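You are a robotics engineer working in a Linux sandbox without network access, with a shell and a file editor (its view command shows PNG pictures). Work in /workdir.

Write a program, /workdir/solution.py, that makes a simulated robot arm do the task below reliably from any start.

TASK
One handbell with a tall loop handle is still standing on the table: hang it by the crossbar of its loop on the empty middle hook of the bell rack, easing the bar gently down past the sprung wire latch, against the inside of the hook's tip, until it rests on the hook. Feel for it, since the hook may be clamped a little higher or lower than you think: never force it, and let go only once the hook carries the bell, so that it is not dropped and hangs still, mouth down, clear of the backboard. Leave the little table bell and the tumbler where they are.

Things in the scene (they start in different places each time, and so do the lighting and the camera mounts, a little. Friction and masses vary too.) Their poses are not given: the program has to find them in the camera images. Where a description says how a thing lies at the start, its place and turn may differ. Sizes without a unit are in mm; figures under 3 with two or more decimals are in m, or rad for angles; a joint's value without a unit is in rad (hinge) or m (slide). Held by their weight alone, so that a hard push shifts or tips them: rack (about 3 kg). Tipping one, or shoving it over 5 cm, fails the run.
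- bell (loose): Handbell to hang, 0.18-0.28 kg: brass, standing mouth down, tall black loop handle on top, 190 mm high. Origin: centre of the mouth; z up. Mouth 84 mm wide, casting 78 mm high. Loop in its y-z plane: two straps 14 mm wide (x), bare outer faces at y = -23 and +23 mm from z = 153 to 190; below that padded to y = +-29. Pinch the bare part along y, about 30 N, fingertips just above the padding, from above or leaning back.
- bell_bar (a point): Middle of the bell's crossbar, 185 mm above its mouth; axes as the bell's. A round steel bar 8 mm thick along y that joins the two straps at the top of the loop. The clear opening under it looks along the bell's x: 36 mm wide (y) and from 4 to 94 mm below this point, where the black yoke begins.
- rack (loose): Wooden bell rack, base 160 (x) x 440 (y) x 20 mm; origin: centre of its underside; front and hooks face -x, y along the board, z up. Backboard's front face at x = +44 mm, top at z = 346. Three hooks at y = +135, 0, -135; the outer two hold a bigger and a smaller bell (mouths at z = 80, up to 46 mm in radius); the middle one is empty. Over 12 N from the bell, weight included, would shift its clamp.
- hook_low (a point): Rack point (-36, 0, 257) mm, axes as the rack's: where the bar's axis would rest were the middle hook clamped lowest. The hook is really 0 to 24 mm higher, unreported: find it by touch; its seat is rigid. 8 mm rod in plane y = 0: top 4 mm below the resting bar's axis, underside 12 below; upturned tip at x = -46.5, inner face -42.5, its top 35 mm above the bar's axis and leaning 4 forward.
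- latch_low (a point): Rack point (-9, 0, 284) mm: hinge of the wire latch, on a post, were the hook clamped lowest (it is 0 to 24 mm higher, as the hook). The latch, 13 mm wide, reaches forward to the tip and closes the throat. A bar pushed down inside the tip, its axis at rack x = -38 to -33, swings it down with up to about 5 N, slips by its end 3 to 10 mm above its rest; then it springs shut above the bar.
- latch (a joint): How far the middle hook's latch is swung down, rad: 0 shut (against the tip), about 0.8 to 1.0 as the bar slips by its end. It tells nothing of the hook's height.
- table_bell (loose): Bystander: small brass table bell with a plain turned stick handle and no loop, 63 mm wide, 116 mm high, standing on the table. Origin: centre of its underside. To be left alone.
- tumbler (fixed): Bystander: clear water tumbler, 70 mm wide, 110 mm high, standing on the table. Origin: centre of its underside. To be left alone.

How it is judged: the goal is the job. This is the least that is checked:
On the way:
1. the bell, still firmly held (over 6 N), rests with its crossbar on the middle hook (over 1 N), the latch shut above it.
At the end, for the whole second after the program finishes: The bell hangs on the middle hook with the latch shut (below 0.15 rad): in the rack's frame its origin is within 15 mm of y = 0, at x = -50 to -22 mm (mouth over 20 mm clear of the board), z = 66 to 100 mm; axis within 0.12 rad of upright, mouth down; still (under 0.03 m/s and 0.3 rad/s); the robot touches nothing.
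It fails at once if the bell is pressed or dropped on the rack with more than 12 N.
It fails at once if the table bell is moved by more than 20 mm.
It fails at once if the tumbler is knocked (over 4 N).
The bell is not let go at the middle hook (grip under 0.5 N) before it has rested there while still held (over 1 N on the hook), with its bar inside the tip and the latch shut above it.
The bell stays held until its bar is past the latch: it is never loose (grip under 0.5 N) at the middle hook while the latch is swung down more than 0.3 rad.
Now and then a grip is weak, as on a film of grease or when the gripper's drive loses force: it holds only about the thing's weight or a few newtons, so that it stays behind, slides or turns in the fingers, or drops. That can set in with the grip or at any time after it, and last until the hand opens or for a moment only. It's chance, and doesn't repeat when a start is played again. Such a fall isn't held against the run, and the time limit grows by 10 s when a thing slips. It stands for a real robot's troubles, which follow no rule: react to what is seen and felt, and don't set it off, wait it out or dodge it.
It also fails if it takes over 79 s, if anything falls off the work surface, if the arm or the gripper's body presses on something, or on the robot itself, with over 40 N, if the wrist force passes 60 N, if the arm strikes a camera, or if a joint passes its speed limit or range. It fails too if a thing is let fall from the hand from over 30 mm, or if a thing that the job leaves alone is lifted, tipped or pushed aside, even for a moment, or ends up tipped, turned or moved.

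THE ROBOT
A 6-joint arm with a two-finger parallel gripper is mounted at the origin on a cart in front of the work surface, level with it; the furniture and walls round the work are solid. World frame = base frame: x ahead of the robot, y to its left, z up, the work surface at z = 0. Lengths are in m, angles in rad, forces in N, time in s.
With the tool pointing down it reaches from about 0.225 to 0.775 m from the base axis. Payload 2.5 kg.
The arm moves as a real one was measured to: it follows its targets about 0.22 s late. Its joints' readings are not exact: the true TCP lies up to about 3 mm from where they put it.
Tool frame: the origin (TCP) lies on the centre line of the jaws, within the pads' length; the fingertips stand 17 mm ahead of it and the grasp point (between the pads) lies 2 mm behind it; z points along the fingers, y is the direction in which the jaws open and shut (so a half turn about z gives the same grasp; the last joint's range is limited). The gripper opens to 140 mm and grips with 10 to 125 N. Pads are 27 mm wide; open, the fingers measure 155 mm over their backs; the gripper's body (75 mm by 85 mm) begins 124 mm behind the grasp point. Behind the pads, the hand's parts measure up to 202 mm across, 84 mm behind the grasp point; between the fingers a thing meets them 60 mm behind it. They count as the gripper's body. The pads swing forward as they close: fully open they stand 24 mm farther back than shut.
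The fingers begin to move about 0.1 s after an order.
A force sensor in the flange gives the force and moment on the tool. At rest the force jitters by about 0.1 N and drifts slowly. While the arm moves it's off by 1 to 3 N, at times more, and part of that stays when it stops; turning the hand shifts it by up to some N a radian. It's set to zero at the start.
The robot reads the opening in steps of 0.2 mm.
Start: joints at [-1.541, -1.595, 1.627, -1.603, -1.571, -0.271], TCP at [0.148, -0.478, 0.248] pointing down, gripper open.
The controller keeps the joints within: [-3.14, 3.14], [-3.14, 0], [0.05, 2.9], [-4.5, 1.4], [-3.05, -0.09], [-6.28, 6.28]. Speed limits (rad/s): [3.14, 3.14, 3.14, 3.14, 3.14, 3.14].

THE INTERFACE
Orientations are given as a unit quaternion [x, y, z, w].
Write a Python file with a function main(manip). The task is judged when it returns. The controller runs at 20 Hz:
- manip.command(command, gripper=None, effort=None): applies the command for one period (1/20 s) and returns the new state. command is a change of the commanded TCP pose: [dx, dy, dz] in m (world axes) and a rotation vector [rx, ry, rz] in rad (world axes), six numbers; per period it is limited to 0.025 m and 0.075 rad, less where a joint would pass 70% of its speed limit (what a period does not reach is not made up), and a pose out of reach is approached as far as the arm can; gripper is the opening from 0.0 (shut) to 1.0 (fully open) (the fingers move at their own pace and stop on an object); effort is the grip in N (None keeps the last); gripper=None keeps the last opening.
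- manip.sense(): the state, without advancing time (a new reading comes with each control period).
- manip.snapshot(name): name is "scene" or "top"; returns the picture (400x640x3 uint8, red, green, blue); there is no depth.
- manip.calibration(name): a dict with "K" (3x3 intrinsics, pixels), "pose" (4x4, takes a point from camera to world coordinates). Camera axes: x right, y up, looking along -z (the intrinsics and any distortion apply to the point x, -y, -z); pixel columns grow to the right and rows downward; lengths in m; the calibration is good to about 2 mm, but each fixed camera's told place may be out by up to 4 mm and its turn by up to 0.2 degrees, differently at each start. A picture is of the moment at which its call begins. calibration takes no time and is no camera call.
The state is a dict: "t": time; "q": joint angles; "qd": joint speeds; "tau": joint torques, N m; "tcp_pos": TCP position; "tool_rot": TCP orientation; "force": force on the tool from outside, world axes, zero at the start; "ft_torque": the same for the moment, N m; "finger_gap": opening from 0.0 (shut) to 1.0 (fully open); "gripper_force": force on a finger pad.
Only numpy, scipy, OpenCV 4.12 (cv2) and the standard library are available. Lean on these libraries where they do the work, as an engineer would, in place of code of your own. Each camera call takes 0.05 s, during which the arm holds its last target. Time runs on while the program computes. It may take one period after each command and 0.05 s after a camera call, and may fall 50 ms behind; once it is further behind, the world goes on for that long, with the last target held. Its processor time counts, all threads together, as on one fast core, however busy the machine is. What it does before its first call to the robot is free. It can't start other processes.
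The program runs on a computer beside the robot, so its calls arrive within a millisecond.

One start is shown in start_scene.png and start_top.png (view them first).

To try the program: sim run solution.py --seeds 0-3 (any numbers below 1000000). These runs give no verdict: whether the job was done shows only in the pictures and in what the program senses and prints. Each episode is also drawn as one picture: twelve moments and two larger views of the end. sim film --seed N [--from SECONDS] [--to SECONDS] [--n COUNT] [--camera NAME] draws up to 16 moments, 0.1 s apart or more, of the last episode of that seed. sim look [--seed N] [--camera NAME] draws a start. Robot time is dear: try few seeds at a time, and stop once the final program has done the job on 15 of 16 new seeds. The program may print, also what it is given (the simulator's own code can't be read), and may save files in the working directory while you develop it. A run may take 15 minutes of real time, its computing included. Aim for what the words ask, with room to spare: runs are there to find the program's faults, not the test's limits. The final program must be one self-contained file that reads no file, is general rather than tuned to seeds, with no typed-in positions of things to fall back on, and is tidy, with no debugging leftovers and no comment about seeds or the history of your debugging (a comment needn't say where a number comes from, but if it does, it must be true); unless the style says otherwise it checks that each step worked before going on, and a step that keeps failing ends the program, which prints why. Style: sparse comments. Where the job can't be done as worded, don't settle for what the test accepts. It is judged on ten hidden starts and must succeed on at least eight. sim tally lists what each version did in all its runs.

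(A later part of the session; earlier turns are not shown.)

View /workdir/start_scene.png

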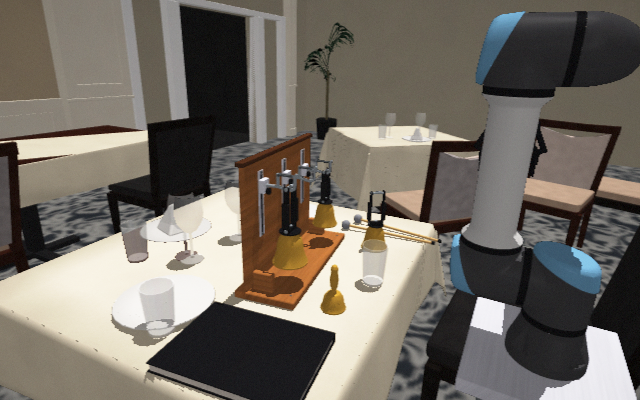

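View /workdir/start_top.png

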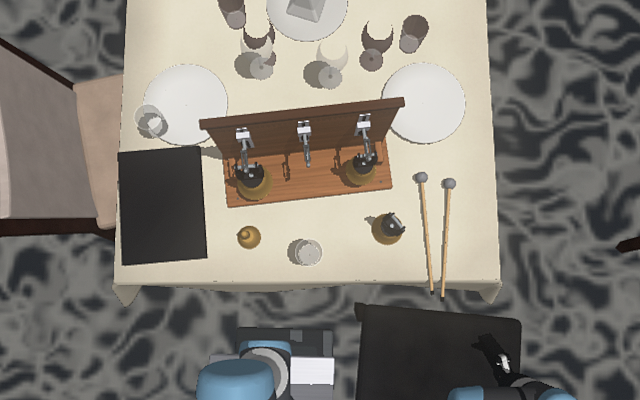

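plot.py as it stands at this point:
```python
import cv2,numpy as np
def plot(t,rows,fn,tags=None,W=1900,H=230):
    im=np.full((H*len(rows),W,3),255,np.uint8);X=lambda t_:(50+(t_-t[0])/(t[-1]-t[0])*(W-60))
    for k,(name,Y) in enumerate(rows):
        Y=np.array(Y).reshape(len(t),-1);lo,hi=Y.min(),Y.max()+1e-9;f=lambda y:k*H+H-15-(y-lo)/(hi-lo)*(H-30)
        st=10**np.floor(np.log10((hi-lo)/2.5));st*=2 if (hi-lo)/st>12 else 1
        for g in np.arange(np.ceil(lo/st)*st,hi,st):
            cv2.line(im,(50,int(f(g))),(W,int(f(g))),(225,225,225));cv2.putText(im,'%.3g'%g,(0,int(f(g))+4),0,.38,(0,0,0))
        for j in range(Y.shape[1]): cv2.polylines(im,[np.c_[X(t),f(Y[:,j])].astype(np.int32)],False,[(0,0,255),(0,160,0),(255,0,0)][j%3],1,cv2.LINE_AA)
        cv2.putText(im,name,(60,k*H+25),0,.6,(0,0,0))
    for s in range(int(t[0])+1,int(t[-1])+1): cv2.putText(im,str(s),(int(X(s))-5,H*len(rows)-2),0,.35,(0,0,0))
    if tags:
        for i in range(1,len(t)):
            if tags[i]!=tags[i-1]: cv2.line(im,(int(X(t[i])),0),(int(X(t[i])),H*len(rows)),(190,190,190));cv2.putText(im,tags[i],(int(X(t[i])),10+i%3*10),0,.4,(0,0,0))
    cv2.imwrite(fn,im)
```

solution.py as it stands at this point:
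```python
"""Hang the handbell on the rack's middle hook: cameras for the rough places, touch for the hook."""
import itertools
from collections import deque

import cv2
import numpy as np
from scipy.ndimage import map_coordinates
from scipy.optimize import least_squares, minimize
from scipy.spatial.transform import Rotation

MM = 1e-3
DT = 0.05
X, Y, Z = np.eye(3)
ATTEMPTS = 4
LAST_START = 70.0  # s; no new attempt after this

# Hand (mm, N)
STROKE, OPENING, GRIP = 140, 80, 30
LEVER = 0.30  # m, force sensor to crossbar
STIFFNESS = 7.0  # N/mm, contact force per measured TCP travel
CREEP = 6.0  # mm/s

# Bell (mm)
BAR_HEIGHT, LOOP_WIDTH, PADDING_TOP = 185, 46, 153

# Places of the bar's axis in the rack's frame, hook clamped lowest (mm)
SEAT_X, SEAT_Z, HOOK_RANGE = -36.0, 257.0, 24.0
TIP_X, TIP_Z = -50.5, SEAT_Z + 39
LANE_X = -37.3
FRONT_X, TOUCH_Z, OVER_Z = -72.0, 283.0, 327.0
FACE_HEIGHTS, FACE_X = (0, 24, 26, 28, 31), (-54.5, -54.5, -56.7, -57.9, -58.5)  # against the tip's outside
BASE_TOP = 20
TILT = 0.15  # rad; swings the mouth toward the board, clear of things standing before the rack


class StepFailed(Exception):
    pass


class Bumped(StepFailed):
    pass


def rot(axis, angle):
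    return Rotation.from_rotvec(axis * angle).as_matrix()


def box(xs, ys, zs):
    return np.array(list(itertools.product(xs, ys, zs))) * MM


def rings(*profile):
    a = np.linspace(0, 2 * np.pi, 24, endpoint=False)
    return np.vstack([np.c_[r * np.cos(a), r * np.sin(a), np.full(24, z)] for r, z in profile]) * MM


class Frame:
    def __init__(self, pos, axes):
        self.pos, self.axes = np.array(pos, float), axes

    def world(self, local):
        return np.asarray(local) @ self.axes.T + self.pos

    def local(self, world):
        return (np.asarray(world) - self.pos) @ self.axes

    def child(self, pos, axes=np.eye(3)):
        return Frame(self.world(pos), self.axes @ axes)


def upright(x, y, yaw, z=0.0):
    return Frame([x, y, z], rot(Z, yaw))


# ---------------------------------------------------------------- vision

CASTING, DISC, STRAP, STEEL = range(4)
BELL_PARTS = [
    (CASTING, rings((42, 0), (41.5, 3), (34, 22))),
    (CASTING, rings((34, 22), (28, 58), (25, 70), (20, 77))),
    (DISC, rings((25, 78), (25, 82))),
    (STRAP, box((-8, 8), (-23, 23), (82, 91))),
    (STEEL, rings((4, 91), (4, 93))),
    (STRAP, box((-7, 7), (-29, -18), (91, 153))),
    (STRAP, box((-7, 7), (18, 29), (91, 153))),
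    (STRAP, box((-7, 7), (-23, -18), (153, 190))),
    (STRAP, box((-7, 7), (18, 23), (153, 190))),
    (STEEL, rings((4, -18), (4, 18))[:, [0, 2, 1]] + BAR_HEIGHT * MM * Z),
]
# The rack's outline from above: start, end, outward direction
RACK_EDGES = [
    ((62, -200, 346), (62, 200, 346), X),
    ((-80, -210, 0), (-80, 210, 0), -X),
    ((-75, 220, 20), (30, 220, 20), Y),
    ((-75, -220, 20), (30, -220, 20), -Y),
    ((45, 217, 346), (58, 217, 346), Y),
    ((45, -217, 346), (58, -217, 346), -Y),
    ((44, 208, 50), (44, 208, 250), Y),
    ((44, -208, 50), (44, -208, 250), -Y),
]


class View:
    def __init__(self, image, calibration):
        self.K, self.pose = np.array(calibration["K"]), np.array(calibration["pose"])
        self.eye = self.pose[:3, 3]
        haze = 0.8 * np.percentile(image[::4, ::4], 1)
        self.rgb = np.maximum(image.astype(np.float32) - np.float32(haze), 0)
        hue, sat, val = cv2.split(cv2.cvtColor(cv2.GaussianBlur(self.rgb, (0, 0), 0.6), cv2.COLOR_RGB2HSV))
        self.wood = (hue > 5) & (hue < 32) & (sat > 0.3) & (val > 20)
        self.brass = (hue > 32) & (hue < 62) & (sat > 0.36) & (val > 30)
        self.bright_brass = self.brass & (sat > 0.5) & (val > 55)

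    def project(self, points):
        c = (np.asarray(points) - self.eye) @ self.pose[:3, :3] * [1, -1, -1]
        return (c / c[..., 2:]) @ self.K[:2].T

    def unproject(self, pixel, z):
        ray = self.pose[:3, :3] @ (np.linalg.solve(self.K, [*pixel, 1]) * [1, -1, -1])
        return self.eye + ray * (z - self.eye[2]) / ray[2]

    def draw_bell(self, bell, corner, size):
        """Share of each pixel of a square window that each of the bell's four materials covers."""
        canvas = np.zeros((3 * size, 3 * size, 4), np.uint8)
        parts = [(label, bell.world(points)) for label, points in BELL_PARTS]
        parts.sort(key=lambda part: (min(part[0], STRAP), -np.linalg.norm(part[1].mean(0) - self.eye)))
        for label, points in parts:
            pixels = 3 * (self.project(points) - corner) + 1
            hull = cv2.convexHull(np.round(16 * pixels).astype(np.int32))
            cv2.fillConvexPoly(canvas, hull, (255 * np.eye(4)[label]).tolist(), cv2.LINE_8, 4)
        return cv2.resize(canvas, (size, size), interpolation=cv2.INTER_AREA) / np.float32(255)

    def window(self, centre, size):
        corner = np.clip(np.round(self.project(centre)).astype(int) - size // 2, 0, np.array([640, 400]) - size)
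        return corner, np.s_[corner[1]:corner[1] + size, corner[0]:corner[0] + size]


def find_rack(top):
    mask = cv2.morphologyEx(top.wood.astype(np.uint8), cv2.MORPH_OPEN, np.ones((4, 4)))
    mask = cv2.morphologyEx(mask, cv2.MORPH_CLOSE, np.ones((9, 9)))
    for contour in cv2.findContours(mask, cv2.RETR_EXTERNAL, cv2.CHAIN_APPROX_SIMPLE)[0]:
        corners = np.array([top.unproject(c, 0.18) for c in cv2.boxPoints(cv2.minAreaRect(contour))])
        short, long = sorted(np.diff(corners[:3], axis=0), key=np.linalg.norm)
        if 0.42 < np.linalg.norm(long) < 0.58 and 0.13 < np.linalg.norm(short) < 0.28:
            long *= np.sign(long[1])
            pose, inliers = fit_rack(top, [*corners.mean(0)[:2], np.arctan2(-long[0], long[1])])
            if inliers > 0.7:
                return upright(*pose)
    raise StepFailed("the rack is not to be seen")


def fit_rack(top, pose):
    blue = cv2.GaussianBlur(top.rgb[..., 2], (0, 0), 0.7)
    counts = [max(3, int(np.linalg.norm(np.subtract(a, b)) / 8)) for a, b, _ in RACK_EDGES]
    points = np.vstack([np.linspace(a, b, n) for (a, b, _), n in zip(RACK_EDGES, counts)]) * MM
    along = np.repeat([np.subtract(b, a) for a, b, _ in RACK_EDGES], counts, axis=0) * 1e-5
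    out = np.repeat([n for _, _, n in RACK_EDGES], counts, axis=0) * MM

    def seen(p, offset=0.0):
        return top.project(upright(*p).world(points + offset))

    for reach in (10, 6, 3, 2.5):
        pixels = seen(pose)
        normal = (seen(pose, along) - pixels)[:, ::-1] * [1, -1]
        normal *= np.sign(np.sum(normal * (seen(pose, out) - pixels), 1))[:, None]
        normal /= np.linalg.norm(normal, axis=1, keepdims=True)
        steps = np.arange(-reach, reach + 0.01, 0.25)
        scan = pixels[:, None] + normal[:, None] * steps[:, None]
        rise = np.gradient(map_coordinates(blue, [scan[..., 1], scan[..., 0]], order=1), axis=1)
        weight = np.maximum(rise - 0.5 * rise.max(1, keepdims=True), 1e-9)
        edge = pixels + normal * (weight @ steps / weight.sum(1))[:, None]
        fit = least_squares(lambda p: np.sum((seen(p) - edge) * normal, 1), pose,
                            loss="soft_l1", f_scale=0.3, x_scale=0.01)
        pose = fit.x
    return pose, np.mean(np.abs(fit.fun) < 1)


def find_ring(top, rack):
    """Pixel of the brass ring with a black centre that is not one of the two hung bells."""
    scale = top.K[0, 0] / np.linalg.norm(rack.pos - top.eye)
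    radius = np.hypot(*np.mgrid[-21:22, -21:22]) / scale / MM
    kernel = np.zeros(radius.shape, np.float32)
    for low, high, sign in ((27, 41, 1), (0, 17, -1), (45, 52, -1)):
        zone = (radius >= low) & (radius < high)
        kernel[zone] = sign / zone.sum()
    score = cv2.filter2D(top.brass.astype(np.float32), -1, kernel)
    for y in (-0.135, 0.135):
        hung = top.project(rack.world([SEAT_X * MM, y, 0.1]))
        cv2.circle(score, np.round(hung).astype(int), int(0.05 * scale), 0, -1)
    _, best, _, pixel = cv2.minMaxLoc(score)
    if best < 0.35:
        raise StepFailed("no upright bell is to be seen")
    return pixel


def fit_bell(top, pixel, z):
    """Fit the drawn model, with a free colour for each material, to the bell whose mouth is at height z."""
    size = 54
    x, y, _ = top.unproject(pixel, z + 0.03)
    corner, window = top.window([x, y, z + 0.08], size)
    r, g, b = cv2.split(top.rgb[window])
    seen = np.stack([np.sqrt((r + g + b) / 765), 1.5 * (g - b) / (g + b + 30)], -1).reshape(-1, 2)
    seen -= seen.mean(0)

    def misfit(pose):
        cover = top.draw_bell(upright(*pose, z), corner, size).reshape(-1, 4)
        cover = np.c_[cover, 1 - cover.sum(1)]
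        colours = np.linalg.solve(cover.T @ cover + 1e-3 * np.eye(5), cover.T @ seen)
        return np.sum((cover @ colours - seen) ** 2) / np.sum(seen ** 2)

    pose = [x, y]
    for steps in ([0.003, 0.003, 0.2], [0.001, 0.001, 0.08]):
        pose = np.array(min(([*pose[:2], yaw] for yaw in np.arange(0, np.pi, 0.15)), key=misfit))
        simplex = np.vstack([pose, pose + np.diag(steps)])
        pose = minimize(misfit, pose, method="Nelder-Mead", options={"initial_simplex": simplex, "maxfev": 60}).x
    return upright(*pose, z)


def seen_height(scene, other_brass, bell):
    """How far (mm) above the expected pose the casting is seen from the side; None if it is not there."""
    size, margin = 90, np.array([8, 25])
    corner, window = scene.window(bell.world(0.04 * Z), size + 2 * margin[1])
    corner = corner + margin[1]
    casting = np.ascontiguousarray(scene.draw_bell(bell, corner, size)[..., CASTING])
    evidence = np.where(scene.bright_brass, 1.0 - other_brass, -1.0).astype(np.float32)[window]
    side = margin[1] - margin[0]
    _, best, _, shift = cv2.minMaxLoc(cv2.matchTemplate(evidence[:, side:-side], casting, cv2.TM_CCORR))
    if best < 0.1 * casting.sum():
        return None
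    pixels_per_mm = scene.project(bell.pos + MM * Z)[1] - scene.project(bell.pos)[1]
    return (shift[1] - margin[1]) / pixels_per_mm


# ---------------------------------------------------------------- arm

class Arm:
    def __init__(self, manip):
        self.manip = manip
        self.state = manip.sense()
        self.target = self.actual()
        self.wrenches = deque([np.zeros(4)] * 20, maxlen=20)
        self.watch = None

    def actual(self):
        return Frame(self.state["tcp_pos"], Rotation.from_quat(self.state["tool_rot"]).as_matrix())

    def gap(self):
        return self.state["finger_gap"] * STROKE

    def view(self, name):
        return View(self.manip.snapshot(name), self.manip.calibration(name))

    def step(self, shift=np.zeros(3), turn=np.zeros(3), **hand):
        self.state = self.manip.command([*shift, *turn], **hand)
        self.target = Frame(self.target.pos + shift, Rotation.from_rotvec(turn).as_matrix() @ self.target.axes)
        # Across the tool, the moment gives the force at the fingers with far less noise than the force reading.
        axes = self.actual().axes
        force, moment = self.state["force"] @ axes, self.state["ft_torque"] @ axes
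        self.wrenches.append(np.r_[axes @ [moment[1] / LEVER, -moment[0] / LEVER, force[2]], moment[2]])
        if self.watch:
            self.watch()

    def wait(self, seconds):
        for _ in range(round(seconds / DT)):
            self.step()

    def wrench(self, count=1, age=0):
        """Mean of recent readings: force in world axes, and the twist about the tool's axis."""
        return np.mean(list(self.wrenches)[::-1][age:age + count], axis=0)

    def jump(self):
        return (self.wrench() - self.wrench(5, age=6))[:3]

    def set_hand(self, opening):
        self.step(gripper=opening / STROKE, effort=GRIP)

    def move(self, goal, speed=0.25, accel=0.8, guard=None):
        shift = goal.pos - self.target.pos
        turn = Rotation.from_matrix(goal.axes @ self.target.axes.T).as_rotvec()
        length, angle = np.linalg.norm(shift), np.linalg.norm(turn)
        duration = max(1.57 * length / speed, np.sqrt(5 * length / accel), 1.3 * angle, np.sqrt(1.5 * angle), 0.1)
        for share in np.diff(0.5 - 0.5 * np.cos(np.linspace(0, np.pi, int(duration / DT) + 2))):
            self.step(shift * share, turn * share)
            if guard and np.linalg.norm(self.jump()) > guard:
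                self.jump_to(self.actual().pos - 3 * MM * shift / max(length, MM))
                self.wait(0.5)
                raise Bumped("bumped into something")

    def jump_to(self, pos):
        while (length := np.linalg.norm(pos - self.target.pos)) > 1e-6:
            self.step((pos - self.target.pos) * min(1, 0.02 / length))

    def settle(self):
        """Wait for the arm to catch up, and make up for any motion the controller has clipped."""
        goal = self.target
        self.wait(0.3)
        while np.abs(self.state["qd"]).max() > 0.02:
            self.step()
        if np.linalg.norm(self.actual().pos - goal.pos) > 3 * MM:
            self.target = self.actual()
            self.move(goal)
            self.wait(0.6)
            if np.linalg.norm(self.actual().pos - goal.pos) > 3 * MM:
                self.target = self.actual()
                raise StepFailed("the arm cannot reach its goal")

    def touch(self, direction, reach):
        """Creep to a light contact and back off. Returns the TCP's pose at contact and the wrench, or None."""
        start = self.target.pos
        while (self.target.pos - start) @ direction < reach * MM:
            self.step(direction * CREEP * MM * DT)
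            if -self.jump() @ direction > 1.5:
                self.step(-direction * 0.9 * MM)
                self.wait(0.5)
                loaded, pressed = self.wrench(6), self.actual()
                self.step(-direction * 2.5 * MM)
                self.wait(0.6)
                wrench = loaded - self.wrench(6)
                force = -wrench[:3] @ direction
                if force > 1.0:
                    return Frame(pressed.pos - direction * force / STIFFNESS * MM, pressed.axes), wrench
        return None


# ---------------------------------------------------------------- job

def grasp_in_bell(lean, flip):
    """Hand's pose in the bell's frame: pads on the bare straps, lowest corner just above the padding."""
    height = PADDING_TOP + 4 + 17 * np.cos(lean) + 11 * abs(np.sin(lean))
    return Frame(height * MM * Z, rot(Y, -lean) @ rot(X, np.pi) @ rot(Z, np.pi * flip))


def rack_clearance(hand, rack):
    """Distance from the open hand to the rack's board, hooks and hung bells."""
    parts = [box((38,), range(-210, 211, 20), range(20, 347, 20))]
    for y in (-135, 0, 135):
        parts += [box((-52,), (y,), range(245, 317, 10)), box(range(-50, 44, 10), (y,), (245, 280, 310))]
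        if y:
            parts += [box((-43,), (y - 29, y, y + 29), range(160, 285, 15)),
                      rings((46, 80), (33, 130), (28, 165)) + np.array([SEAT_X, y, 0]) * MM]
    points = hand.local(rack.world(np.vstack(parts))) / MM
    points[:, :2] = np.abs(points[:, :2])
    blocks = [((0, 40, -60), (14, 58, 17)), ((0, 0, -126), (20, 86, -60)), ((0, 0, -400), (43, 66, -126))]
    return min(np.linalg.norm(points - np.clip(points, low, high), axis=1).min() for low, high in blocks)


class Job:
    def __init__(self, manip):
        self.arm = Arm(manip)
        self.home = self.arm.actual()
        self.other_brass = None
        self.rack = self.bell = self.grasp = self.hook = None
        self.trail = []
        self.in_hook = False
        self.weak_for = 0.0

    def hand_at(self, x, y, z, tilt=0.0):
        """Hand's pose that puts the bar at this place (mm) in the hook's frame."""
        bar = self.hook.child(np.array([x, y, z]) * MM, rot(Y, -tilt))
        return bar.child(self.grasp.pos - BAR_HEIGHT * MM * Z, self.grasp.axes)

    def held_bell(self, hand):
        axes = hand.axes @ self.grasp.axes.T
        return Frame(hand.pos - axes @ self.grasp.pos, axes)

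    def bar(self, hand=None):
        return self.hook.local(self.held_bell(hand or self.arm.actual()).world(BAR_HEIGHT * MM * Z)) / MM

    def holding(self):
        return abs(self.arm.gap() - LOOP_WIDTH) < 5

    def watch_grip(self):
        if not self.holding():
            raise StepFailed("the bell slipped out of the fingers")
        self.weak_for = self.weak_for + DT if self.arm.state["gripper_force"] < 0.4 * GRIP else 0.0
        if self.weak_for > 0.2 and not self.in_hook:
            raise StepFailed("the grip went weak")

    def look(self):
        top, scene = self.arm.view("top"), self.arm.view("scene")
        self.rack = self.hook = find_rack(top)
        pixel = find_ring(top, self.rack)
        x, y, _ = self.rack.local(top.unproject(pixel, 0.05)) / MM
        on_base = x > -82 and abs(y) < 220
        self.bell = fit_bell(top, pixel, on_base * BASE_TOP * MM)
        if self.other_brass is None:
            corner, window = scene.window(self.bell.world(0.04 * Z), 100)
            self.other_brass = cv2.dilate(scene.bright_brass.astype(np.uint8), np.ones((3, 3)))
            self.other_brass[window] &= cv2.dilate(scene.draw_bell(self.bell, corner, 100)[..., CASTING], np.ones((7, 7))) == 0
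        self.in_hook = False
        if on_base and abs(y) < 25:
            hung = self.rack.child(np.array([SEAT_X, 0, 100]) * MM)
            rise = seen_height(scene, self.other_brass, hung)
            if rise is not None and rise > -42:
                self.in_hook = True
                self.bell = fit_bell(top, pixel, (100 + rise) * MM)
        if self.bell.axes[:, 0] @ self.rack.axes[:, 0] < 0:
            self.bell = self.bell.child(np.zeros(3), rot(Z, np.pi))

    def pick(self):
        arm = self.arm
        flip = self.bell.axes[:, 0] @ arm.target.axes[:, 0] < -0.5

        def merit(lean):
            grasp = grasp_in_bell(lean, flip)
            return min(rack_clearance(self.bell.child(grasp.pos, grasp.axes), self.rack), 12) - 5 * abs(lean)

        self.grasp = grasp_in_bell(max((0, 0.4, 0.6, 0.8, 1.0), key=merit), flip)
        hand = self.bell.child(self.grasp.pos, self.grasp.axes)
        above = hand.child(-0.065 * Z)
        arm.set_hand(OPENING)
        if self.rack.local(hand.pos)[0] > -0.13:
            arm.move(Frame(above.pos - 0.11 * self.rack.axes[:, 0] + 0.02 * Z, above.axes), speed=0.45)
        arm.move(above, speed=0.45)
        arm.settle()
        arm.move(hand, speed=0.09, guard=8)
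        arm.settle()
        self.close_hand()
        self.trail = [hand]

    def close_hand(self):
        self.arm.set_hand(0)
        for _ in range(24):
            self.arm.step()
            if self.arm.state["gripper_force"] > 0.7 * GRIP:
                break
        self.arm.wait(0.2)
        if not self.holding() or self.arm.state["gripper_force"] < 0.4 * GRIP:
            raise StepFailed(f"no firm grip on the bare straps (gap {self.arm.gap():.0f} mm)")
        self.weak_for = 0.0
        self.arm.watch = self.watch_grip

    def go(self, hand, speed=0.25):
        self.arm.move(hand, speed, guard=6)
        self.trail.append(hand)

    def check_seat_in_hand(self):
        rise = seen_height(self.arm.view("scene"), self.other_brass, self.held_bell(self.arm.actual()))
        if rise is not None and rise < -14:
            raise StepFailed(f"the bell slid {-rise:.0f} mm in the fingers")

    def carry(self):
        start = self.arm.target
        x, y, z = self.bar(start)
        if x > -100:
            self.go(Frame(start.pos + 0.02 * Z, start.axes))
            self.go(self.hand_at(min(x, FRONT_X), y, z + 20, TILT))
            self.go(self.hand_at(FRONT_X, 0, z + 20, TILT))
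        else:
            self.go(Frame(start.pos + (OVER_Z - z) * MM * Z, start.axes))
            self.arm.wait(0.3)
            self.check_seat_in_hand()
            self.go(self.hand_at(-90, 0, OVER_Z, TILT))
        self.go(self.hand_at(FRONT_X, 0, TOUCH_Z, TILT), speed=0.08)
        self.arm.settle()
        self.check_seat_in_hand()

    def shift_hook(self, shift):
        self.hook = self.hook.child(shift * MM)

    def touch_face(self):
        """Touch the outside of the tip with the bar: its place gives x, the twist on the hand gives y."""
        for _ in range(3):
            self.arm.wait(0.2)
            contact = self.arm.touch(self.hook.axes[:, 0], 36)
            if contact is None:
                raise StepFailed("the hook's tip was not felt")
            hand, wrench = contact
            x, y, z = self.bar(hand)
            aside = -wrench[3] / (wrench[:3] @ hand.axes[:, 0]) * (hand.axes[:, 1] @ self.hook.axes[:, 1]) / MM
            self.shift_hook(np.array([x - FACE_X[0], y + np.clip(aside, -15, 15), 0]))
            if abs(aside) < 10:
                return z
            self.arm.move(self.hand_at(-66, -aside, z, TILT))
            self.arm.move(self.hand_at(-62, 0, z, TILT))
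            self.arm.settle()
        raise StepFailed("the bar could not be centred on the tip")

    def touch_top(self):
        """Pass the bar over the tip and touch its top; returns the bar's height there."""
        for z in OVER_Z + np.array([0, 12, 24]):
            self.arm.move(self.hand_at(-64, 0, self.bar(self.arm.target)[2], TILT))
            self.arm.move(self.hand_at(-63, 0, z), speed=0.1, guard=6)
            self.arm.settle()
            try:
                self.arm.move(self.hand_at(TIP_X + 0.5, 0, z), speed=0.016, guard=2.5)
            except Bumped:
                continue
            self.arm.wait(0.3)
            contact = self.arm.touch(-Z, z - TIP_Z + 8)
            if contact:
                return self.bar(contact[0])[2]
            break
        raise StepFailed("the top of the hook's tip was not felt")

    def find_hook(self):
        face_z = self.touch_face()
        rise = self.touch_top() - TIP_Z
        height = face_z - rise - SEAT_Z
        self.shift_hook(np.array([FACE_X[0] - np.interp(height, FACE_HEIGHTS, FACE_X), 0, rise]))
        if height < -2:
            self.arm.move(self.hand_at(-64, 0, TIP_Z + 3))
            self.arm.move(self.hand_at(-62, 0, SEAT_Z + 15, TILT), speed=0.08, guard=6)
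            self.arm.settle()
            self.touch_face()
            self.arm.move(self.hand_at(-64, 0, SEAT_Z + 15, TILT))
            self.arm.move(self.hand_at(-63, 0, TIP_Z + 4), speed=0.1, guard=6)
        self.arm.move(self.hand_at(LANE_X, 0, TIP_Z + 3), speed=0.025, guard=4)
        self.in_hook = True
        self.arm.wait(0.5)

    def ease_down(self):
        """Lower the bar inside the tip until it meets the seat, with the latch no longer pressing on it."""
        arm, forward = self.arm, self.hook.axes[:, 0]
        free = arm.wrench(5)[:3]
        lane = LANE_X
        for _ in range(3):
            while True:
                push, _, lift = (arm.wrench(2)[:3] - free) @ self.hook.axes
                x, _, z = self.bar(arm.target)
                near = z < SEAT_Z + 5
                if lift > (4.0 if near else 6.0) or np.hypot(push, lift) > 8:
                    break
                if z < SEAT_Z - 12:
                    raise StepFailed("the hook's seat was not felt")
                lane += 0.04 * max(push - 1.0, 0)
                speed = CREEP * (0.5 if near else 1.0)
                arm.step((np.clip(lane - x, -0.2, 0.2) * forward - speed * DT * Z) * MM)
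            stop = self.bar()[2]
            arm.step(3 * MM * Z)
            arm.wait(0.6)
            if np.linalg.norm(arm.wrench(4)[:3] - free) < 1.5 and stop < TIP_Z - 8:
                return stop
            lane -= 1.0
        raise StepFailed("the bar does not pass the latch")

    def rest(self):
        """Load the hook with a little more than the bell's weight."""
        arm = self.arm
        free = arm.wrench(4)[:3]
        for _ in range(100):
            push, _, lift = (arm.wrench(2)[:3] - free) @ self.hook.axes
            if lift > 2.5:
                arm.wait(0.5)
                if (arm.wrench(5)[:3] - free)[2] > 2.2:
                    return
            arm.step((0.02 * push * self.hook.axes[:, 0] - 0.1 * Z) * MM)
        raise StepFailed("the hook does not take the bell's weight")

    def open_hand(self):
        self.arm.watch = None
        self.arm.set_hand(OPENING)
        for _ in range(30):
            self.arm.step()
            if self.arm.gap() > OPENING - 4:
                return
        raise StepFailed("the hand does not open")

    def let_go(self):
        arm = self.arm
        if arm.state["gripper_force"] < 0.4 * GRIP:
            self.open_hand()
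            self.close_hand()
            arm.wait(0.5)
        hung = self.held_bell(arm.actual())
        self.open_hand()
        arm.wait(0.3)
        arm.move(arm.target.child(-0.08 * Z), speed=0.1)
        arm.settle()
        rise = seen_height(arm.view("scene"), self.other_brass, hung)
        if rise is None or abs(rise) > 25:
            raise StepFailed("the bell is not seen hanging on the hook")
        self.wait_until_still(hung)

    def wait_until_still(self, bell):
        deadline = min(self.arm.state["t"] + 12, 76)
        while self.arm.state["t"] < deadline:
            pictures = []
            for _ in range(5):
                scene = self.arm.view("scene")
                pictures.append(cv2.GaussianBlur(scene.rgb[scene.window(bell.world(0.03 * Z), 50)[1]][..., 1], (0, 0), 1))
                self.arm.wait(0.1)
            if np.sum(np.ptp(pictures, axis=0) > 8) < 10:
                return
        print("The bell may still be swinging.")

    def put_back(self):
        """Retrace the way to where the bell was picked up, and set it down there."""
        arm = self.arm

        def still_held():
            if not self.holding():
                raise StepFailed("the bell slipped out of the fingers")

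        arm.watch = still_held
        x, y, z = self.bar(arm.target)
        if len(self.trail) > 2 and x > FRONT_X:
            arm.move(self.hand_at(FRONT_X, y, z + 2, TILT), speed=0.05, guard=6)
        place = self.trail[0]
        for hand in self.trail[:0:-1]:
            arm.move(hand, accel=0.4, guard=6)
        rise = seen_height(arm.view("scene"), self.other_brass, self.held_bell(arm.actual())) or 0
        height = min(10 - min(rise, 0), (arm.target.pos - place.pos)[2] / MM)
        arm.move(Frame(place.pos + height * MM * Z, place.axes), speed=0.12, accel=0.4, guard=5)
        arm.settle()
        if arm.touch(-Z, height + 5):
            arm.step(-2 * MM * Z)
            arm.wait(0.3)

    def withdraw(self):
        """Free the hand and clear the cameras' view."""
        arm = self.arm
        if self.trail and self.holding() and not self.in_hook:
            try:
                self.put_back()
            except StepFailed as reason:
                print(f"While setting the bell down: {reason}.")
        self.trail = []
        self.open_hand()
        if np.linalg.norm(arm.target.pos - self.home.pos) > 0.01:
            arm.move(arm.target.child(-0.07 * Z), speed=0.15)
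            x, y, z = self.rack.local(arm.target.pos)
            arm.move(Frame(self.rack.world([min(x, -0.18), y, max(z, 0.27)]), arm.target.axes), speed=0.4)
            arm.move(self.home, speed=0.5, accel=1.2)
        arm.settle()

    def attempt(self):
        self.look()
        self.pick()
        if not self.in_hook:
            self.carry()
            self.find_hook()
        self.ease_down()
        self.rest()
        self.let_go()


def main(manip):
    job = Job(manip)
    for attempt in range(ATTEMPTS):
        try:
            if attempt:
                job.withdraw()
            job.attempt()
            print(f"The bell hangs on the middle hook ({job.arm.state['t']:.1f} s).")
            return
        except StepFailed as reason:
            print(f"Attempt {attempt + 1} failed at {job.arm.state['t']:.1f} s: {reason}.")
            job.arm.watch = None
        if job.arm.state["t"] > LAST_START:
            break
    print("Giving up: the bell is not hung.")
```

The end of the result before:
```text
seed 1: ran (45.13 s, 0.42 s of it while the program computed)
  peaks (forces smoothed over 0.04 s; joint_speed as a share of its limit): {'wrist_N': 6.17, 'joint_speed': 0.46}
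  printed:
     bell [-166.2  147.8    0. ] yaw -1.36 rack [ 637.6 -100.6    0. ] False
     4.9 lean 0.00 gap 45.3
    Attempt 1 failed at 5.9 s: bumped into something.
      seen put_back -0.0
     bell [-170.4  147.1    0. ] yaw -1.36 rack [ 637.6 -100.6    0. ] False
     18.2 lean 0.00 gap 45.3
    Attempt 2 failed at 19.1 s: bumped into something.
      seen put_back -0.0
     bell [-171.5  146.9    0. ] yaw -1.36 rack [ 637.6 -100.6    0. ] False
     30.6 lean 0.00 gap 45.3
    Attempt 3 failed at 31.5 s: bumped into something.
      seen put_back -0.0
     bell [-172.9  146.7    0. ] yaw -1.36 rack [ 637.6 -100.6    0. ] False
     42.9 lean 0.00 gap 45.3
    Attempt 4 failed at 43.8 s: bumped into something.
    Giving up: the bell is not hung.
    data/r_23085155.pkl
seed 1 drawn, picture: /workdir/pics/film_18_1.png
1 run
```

```bash
cd /workdir; cat > pl.py <<'E'
import pickle,sys;from plot import *
log,pics,rp,ra=pickle.load(open(sys.argv[1],'rb'))
if len(sys.argv)>2: log=[l for l in log if float(sys.argv[2])<l['t']<float(sys.argv[3])]
g=lambda k:np.array([l[k] for l in log]);t=g('t');W=g('w');F=W[:,:3]@ra;P=(g('tcp_pos')-rp)@ra*1e3;tags=[l['tag'] for l in log]
plot(t,[('Fx,Fy',F[:,:2]),('Fz',F[:,2]),('Mz',W[:,3]),('x',P[:,0]),('z',P[:,2]),('grip,gap',np.c_[g('gripper_force'),g('finger_gap')*140])],'z1.png',tags,H=190)
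E
python3 pl.py data/r_23085155.pkl 0 20
```

View /workdir/z1.png

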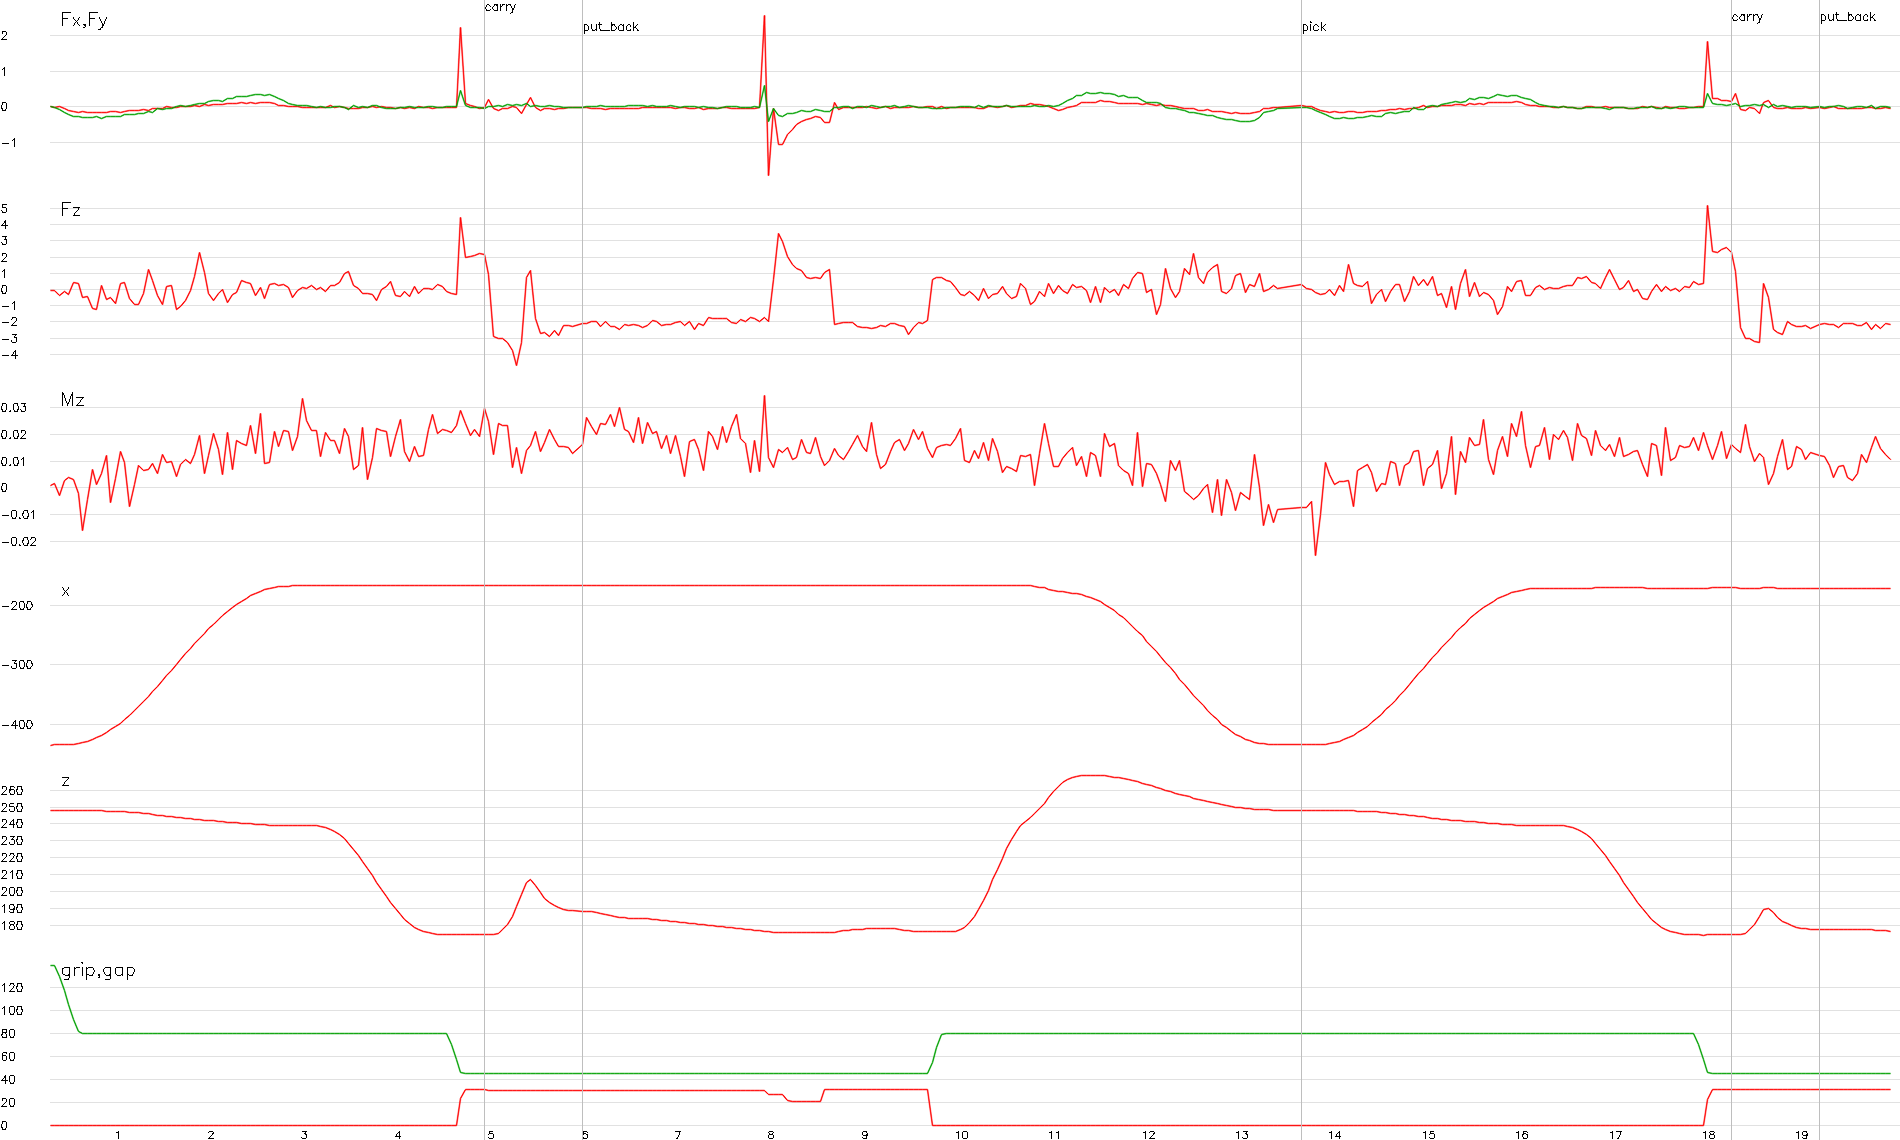

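```bash
cd /workdir; python3 -c "
import pickle,numpy as np
np.set_printoptions(precision=2,suppress=True,linewidth=170)
log,pics,rp,ra=pickle.load(open('data/r_23085155.pkl','rb'))
for l in log:
  if 4.5<l['t']<5.2 or 7.75<l['t']<8.8 or 20.8<l['t']<21.9: print('%.2f'%l['t'],(l['tcp_pos']-rp)@ra*1e3,l['force']@ra,l['ft_torque']@ra,'%.1f %.1f'%(l['gripper_force'],l['finger_gap']*140))
"
```

```text
4.51 [-166.19  147.81  174.24] [-1.34 -0.79 -0.11] [ 0.    0.   -0.02] 0.0 80.0
4.56 [-166.19  147.8   174.16] [-1.37 -0.56 -0.26] [ 0.    0.   -0.02] 0.0 70.1
4.61 [-166.19  147.81  174.1 ] [-1.39 -0.66 -0.29] [ 0.    0.   -0.02] 0.0 57.7
4.66 [-166.1   147.81  174.13] [ 0.65 -0.34  4.42] [ 0.14 -0.67 -0.03] 23.0 45.6
4.71 [-166.05  147.8   174.19] [-0.97 -0.73  1.97] [ 0.01 -0.03 -0.02] 30.7 45.3
4.76 [-166.05  147.8   174.19] [-0.84 -0.53  2.01] [-0.   -0.01 -0.02] 30.7 45.3
4.81 [-166.06  147.8   174.18] [-1.14 -0.48  2.1 ] [-0.01 -0.   -0.02] 30.7 45.3
4.86 [-166.06  147.8   174.18] [-1.17 -0.39  2.2 ] [-0.    0.01 -0.02] 30.7 45.3
4.91 [-166.05  147.8   174.19] [-1.19 -0.42  2.19] [-0.02  0.   -0.03] 30.7 45.3
4.96 [-166.07  147.8   174.22] [-1.24 -0.64  0.9 ] [ 0.   -0.06 -0.03] 30.6 45.3
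5.01 [-166.24  147.81  174.42] [-1.54 -0.55 -2.9 ] [ 0.    0.01 -0.01] 30.4 45.3
5.06 [-166.42  147.81  175.24] [-1.56 -0.43 -3.03] [ 0.01  0.03 -0.02] 30.4 45.3
5.11 [-166.47  147.81  177.21] [-0.92 -0.42 -3.04] [ 0.    0.01 -0.02] 30.4 45.3
5.16 [-166.46  147.81  180.47] [-1.1  -0.92 -3.24] [ 0.02  0.01 -0.02] 30.4 45.3
7.76 [-166.33  147.81  177.28] [-0.72 -0.92 -1.72] [-0.01  0.01 -0.01] 30.5 45.3
7.81 [-166.33  147.81  176.98] [-0.73 -0.47 -1.79] [ 0.    0.01 -0.02] 30.5 45.3
7.86 [-166.34  147.81  176.68] [-0.73 -0.77 -2.  ] [-0.01  0.   -0.01] 30.5 45.3
7.91 [-166.32  147.81  176.38] [ 1.37 -0.28 -1.71] [ 0.18 -0.77 -0.03] 29.8 45.3
7.96 [-166.33  147.8   176.1 ] [-1.87 -1.2  -1.99] [-0.12  0.57 -0.01] 26.9 45.3
8.01 [-166.32  147.79  175.84] [-0.82 -0.78  0.63] [-0.01  0.01 -0.01] 26.3 45.3
8.06 [-166.19  147.79  175.72] [-1.96 -0.75  3.44] [-0.08  0.31 -0.01] 26.6 45.3
8.11 [-166.17  147.79  175.57] [-1.58 -1.    2.98] [-0.08  0.31 -0.01] 26.7 45.3
8.16 [-166.18  147.79  175.52] [-1.22 -0.58  2.05] [-0.06  0.23 -0.02] 21.8 45.4
8.21 [-166.19  147.8   175.52] [-1.43 -0.77  1.57] [-0.05  0.19 -0.01] 20.5 45.4
8.26 [-166.2   147.79  175.53] [-1.2  -0.91  1.27] [-0.04  0.15 -0.01] 20.3 45.4
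8.31 [-166.21  147.8   175.53] [-1.16 -0.68  1.17] [-0.03  0.13 -0.02] 20.3 45.4
8.36 [-166.22  147.8   175.54] [-0.86 -0.98  0.73] [-0.04  0.1  -0.01] 20.3 45.4
8.41 [-166.22  147.8   175.55] [-1.17 -0.65  0.66] [-0.04  0.1  -0.01] 20.3 45.4
8.46 [-166.23  147.8   175.55] [-1.16 -0.84  0.72] [-0.03  0.08 -0.02] 20.3 45.4
8.51 [-166.23  147.8   175.55] [-1.05 -0.92  0.69] [-0.03  0.09 -0.01] 20.3 45.4
8.56 [-166.2   147.79  175.61] [-1.23 -1.05  1.04] [-0.04  0.13 -0.01] 31.3 45.1
8.61 [-166.2   147.79  175.61] [-1.2  -0.74  1.23] [-0.04  0.13 -0.01] 31.3 45.1
8.66 [-166.29  147.81  175.69] [-0.84 -0.77 -2.13] [-0.   -0.04 -0.01] 31.0 45.1
8.71 [-166.36  147.81  176.05] [-0.85 -0.94 -2.11] [-0.    0.02 -0.01] 31.0 45.1
8.76 [-166.34  147.81  176.54] [-0.76 -0.5  -2.03] [ 0.01  0.   -0.01] 31.0 45.1
20.82 [-170.39  147.06  174.08] [-1.42 -1.09  4.04] [-0.1   0.53 -0.01] 30.7 45.3
20.87 [-170.39  147.07  174.08] [-1.31 -1.17  4.07] [-0.1   0.52 -0.02] 30.7 45.3
20.92 [-170.39  147.07  174.08] [-1.61 -0.98  3.84] [-0.09  0.51 -0.02] 30.7 45.3
20.97 [-170.39  147.07  174.08] [-1.21 -0.89  3.92] [-0.1   0.51 -0.01] 30.7 45.3
21.02 [-170.49  147.07  174.17] [-1.37 -1.25  0.62] [-0.07  0.38 -0.01] 30.6 45.3
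21.07 [-170.58  147.08  174.45] [-0.87 -1.05 -2.44] [ 0.    0.   -0.01] 30.7 45.3
21.12 [-170.59  147.09  174.86] [-0.85 -1.14 -2.64] [ 0.02  0.   -0.01] 30.7 45.3
21.17 [-170.59  147.09  175.25] [-0.6  -0.99 -2.69] [ 0.01  0.01 -0.01] 30.7 45.3
21.22 [-170.58  147.09  175.55] [-0.39 -1.09 -2.59] [ 0.01  0.   -0.  ] 30.7 45.3
21.27 [-170.58  147.09  175.75] [-0.35 -0.85 -2.87] [ 0.02  0.01 -0.01] 30.7 45.3
21.32 [-170.58  147.09  175.89] [-0.88 -0.99 -2.42] [ 0.02  0.   -0.  ] 30.7 45.3
21.37 [-170.56  147.09  175.99] [-0.46 -0.69 -2.7 ] [ 0.02  0.01 -0.01] 30.7 45.3
21.42 [-170.59  147.09  176.05] [-0.63 -0.7  -2.46] [ 0.01  0.01 -0.01] 30.7 45.3
21.47 [-170.59  147.09  176.09] [-0.8  -0.84 -2.75] [ 0.    0.01 -0.01] 30.7 45.3
21.52 [-170.6   147.09  176.11] [-0.89 -0.77 -2.56] [ 0.01  0.   -0.01] 30.7 45.3
21.57 [-170.6   147.09  176.12] [-0.84 -0.93 -2.59] [ 0.01  0.   -0.02] 30.7 45.3
21.62 [-170.6   147.09  176.14] [-0.92 -0.56 -2.42] [ 0.01  0.01 -0.01] 30.7 45.3
21.67 [-170.57  147.09  176.04] [-0.93 -0.85 -2.08] [ 0.01  0.01 -0.02] 30.7 45.3
21.72 [-170.57  147.09  175.66] [-0.89 -0.75 -2.49] [ 0.01  0.   -0.01] 30.7 45.3
21.77 [-170.59  147.09  175.24] [-0.68 -0.59 -2.37] [ 0.01  0.01 -0.02] 30.7 45.3
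21.82 [-170.61  147.09  174.88] [-0.38 -0.27 -2.19] [ 0.01  0.02 -0.01] 30.7 45.3
21.87 [-170.61  147.09  174.64] [-0.87 -0.71 -2.11] [ 0.01  0.   -0.  ] 30.7 45.3
```

```bash
cd /workdir; python3 - <<'E'
s=open('solution.py').read()
s=s.replace("""    def jump(self):
        return (self.wrench() - self.wrench(5, age=6))[:3]""","""    def jump(self, count=1):
        return (self.wrench(count) - self.wrench(5, age=6))[:3]""")
s=s.replace("np.linalg.norm(self.jump()) > guard","np.linalg.norm(self.jump(2)) > guard")
s=s.replace("""    def go(self, hand, speed=0.25):
        self.arm.move(hand, speed, guard=6)""","""    def go(self, hand, speed=0.25, guard=7):
        self.arm.move(hand, speed, guard=guard)""")
s=s.replace("self.go(Frame(start.pos + 0.02 * Z, start.axes))","self.go(Frame(start.pos + 0.02 * Z, start.axes), guard=15)\n            self.arm.wait(0.4)")
s=s.replace("(OVER_Z - z) * MM * Z, start.axes))","(OVER_Z - z) * MM * Z, start.axes), guard=15)")
open('solution.py','w').write(s)
E
cat solution.py dev_tail.py prof.py > dev.py; sim run dev.py --seeds 1-1
```

```text
seed 1: stopped at 59.46 s: the program stopped with an error, or used up its computing time (59.46 s, 0.11 s of it while the program computed)
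  peaks (forces smoothed over 0.04 s; joint_speed as a share of its limit): {'wrist_N': 5.35, 'joint_speed': 0.45}
  printed:
    Traceback (most recent call last):
      File "/workdir/dev.py", line 684, in main
        try:_main(m)
            ~~~~~^^^
      File "/workdir/dev.py", line 645, in main
        job.attempt()
        ~~~~~~~~~~~^^
      File "/workdir/dev.py", line 695, in attempt
        s.arm.move(s.hand_at(-66,0,228,TILT));s.arm.move(s.hand_at(-48,0,212));s.arm.settle();print(s.arm.touch(-Z,15)[0].pos)
                                                                                                    ~~~~~~~~~~~~~~~~~~^^^
    TypeError: 'NoneType' object is not subscriptable
     bell [-166.2  147.8    0. ] yaw -1.36 rack [ 637.6 -100.6    0. ] False
     4.9 lean 0.00 gap 45.3
      seen carry -0.0
      seen carry -3.1
     14.1 touch_face 282.5 hook [ 1.2 -6.3  0. ] bar [-56.    6.3 282.7]
     21.3 touch_top 311.1 hook [ 1.2 -6.3  0. ] bar [-50.1   0.  312.7]
     22.6 find_hook None hook [ 1.2 -6.3 15.1] bar [-37.4   0.  298.7]
    33 [-58.5   0.  289.7] [-4.   0.1  1.8] aside 2.3
    29 [-58.2   0.  285.5] [-2.6  0.1 -0.6] aside 4.1
    26 [-56.5   0.  282.4] [-2.6  0.1 -1.8] aside 8.6
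    23 [-54.8   0.  279.5] [-3.2  0.  -0.7] aside 0.4
    20 [-54.7   0.  276.6] [-3.2  0.   0.6] aside 2.0
    15 [-54.7   0.  271.5] [-4.4  0.1  0.4] aside 2.4
    8 [-54.7   0.  264.5] [-4.3  0.1  0.5] aside 0.4
    3 [-54.7   0.  259.5] [-4.5  0.1  0.2] aside 3.2
    0 [-54.2   0.  256.5] [-3.2  0.1 -0.4] aside 3.8
    -3 [-53.7   0.1 253.4] [-3.7  0.1 -0.6] aside 2.8
    -6 [-52.7   0.1 250.3] [-3.1  0.  -1.7] aside 2.1
    data/r_23168631.pkl
seed 1 drawn, picture: /workdir/pics/film_19_1.png
1 run
```

```bash
cd /workdir; python3 - <<'E'
s=open('solution.py').read()
s=s.replace("""FACE_HEIGHTS, FACE_X = (0, 24, 26, 28, 31), (-54.5, -54.5, -56.7, -57.9, -58.5)  # against the tip's outside
""","""FACE_X = -54.5  # against the tip's outside
FACE_BULGE = (-6, -3, 3, 23, 26, 29, 32), (-2, -1, 0, 0, 2.2, 3.6, 4)  # height above the seat, lean forward
""")
s=s.replace("FACE_X[0] - np.interp(height, FACE_HEIGHTS, FACE_X)","np.interp(height, *FACE_BULGE)").replace("FACE_X[0]","FACE_X")
s=s.replace("height < -2:","height < -4:")
s=s.replace("""            aside = -wrench[3] / (wrench[:3] @ hand.axes[:, 0]) * (hand.axes[:, 1] @ self.hook.axes[:, 1]) / MM
""","""            across = wrench[:3] @ hand.axes[:, 0]
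            # The offset is twist / force, trusted less when the force is small.
            aside = -wrench[3] * across / (across ** 2 + 2.0) * (hand.axes[:, 1] @ self.hook.axes[:, 1]) / MM
""").replace("abs(aside) < 10","abs(aside) < 8")
s=s.replace("self.step(-direction * 0.9 * MM)\n                self.wait(0.5)\n                loaded, pressed = self.wrench(6), self.actual()","self.step(-direction * 0.7 * MM)\n                self.wait(0.55)\n                loaded, pressed = self.wrench(8), self.actual()")
open('solution.py','w').write(s)
E
cat solution.py dev_tail.py > dev.py; sim run dev.py --seeds 2-7
```

```text
seed 2: ran (40.82 s, 0.12 s of it while the program computed)
  peaks (forces smoothed over 0.04 s; joint_speed as a share of its limit): {'wrist_N': 6.02, 'joint_speed': 0.35}
  printed:
     bell [-185.4  -55.7    0. ] yaw -1.33 rack [ 649.9 -108.     0. ] False
     4.3 lean 0.00 gap 45.1
      seen carry -5.9
      seen carry -6.1
     12.9 touch_face 282.6 hook [-2.6 -0.1  0. ] bar [-55.9   0.1 282.7]
     20.2 touch_top 310.4 hook [-2.6 -0.1  0. ] bar [-50.1   0.  311.6]
     21.6 find_hook None hook [-2.6 -0.1 14.4] bar [-37.4   0.  298.8]
     30.3 ease_down 257.0 hook [-2.6 -0.1 14.4] bar [-37.4   0.  258.8]
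     32.1 rest None hook [-2.6 -0.1 14.4] bar [-36.9  -0.  256.9]
      seen let_go -6.2
    The bell hangs on the middle hook (39.5 s).
    data/r_23238534.pkl
seed 3: ran (47.47 s, 0.12 s of it while the program computed)
  peaks (forces smoothed over 0.04 s; joint_speed as a share of its limit): {'wrist_N': 6.31, 'joint_speed': 0.41}
  printed:
     bell [-169.3   76.     0. ] yaw 1.52 rack [648.8 -94.9   0. ] False
     4.6 lean 0.00 gap 45.1
      seen carry -0.0
      seen carry 3.1
     13.2 touch_face 282.4 hook [-3.5  2.2  0. ] bar [-56.2  -2.1 282.7]
     22.5 touch_top 298.4 hook [-3.5  2.2  0. ] bar [-50.1   0.  299.9]
     23.8 find_hook None hook [-3.5  2.2  2.4] bar [-37.4   0.  298.7]
     32.4 ease_down 257.3 hook [-3.5  2.2  2.4] bar [-37.4   0.  259.3]
     34.2 rest None hook [-3.5  2.2  2.4] bar [-37.   -0.  257.2]
      seen let_go 3.1
    The bell hangs on the middle hook (46.2 s).
    data/r_23255341.pkl
seed 4: ran (40.36 s, 0.11 s of it while the program computed)
  peaks (forces smoothed over 0.04 s; joint_speed as a share of its limit): {'wrist_N': 5.99, 'joint_speed': 0.46}
  printed:
     bell [-154.5  159.5    0. ] yaw -1.01 rack [632.2 -76.2   0. ] False
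     4.8 lean 0.00 gap 45.3
      seen carry 5.2
      seen carry 3.1
     14.0 touch_face 282.5 hook [ 3.7 -1.5  0. ] bar [-55.9   1.6 282.7]
     19.9 touch_top 319.0 hook [ 3.7 -1.5  0. ] bar [-50.1   0.  320.3]
     21.2 find_hook None hook [ 3.7 -1.5 23. ] bar [-37.4   0.  298.7]
     29.9 ease_down 257.1 hook [ 3.7 -1.5 23. ] bar [-37.4   0.  258.9]
     31.6 rest None hook [ 3.7 -1.5 23. ] bar [-36.9  -0.  257. ]
      seen let_go 3.1
    The bell hangs on the middle hook (39.1 s).
    data/r_23246822.pkl
seed 5: ran (42.52 s, 0.12 s of it while the program computed)
  peaks (forces smoothed over 0.04 s; joint_speed as a share of its limit): {'wrist_N': 6.15, 'joint_speed': 0.38}
  printed:
     bell [-198.7  147.8    0. ] yaw -0.56 rack [641.4 -99.7   0. ] False
     4.8 lean 0.00 gap 45.1
      seen carry 2.5
      seen carry 3.1
     13.6 touch_face 282.5 hook [2.1 2.2 0. ] bar [-55.8  -2.2 282.7]
     22.0 touch_top 303.7 hook [2.1 2.2 0. ] bar [-50.1   0.  305.3]
     23.3 find_hook None hook [2.1 2.2 7.7] bar [-37.4   0.  298.7]
     32.0 ease_down 257.1 hook [2.1 2.2 7.7] bar [-37.4   0.  259. ]
     33.8 rest None hook [2.1 2.2 7.7] bar [-37.  -0. 257.]
      seen let_go 3.1
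    The bell hangs on the middle hook (41.2 s).
    data/r_23249097.pkl
seed 6: ran (45.72 s, 0.12 s of it while the program computed)
  peaks (forces smoothed over 0.04 s; joint_speed as a share of its limit): {'wrist_N': 6.09, 'joint_speed': 0.53}
  printed:
     bell [-150.5 -203.7    0. ] yaw 0.97 rack [647.9 -70.    0. ] False
     4.3 lean 0.00 gap 45.1
      seen carry 3.3
      seen carry 3.1
     12.7 touch_face 282.5 hook [-1.1  7.2  0. ] bar [-55.9  -7.1 282.7]
     18.5 touch_top 319.8 hook [-1.1  7.2  0. ] bar [-50.1   0.  321.2]
     19.8 find_hook None hook [-1.3  7.2 23.8] bar [-37.4   0.  298.7]
     28.4 ease_down 257.2 hook [-1.3  7.2 23.8] bar [-37.4   0.  259.1]
     30.2 rest None hook [-1.3  7.2 23.8] bar [-36.9  -0.  257.1]
      seen let_go 6.1
    The bell hangs on the middle hook (44.4 s).
    data/r_23307796.pkl
seed 7: ran (36.06 s, 0.11 s of it while the program computed)
  peaks (forces smoothed over 0.04 s; joint_speed as a share of its limit): {'wrist_N': 5.84, 'joint_speed': 0.45}
  printed:
     bell [-213.2  181.2    0. ] yaw -1.37 rack [673.9 -76.3   0. ] False
     4.8 lean 0.00 gap 45.3
      seen carry -2.4
      seen carry -3.0
     14.0 touch_face 282.5 hook [0.4 1.1 0. ] bar [-55.9  -1.1 282.7]
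     20.0 touch_top 318.1 hook [0.4 1.1 0. ] bar [-50.1   0.  319.4]
     21.3 find_hook None hook [ 0.4  1.1 22.1] bar [-37.4   0.  298.7]
     30.1 ease_down 256.9 hook [ 0.4  1.1 22.1] bar [-37.3   0.  258.8]
     31.8 rest None hook [ 0.4  1.1 22.1] bar [-37.    0.  256.9]
      seen let_go -3.1
    The bell hangs on the middle hook (34.8 s).
    data/r_23282265.pkl
seed 2 drawn, picture: /workdir/pics/film_25_2.png
seed 3 drawn, picture: /workdir/pics/film_25_3.png
seed 4 drawn, picture: /workdir/pics/film_25_4.png
seed 5 drawn, picture: /workdir/pics/film_25_5.png
seed 6 drawn, picture: /workdir/pics/film_25_6.png
seed 7 drawn, picture: /workdir/pics/film_25_7.png
6 run
```

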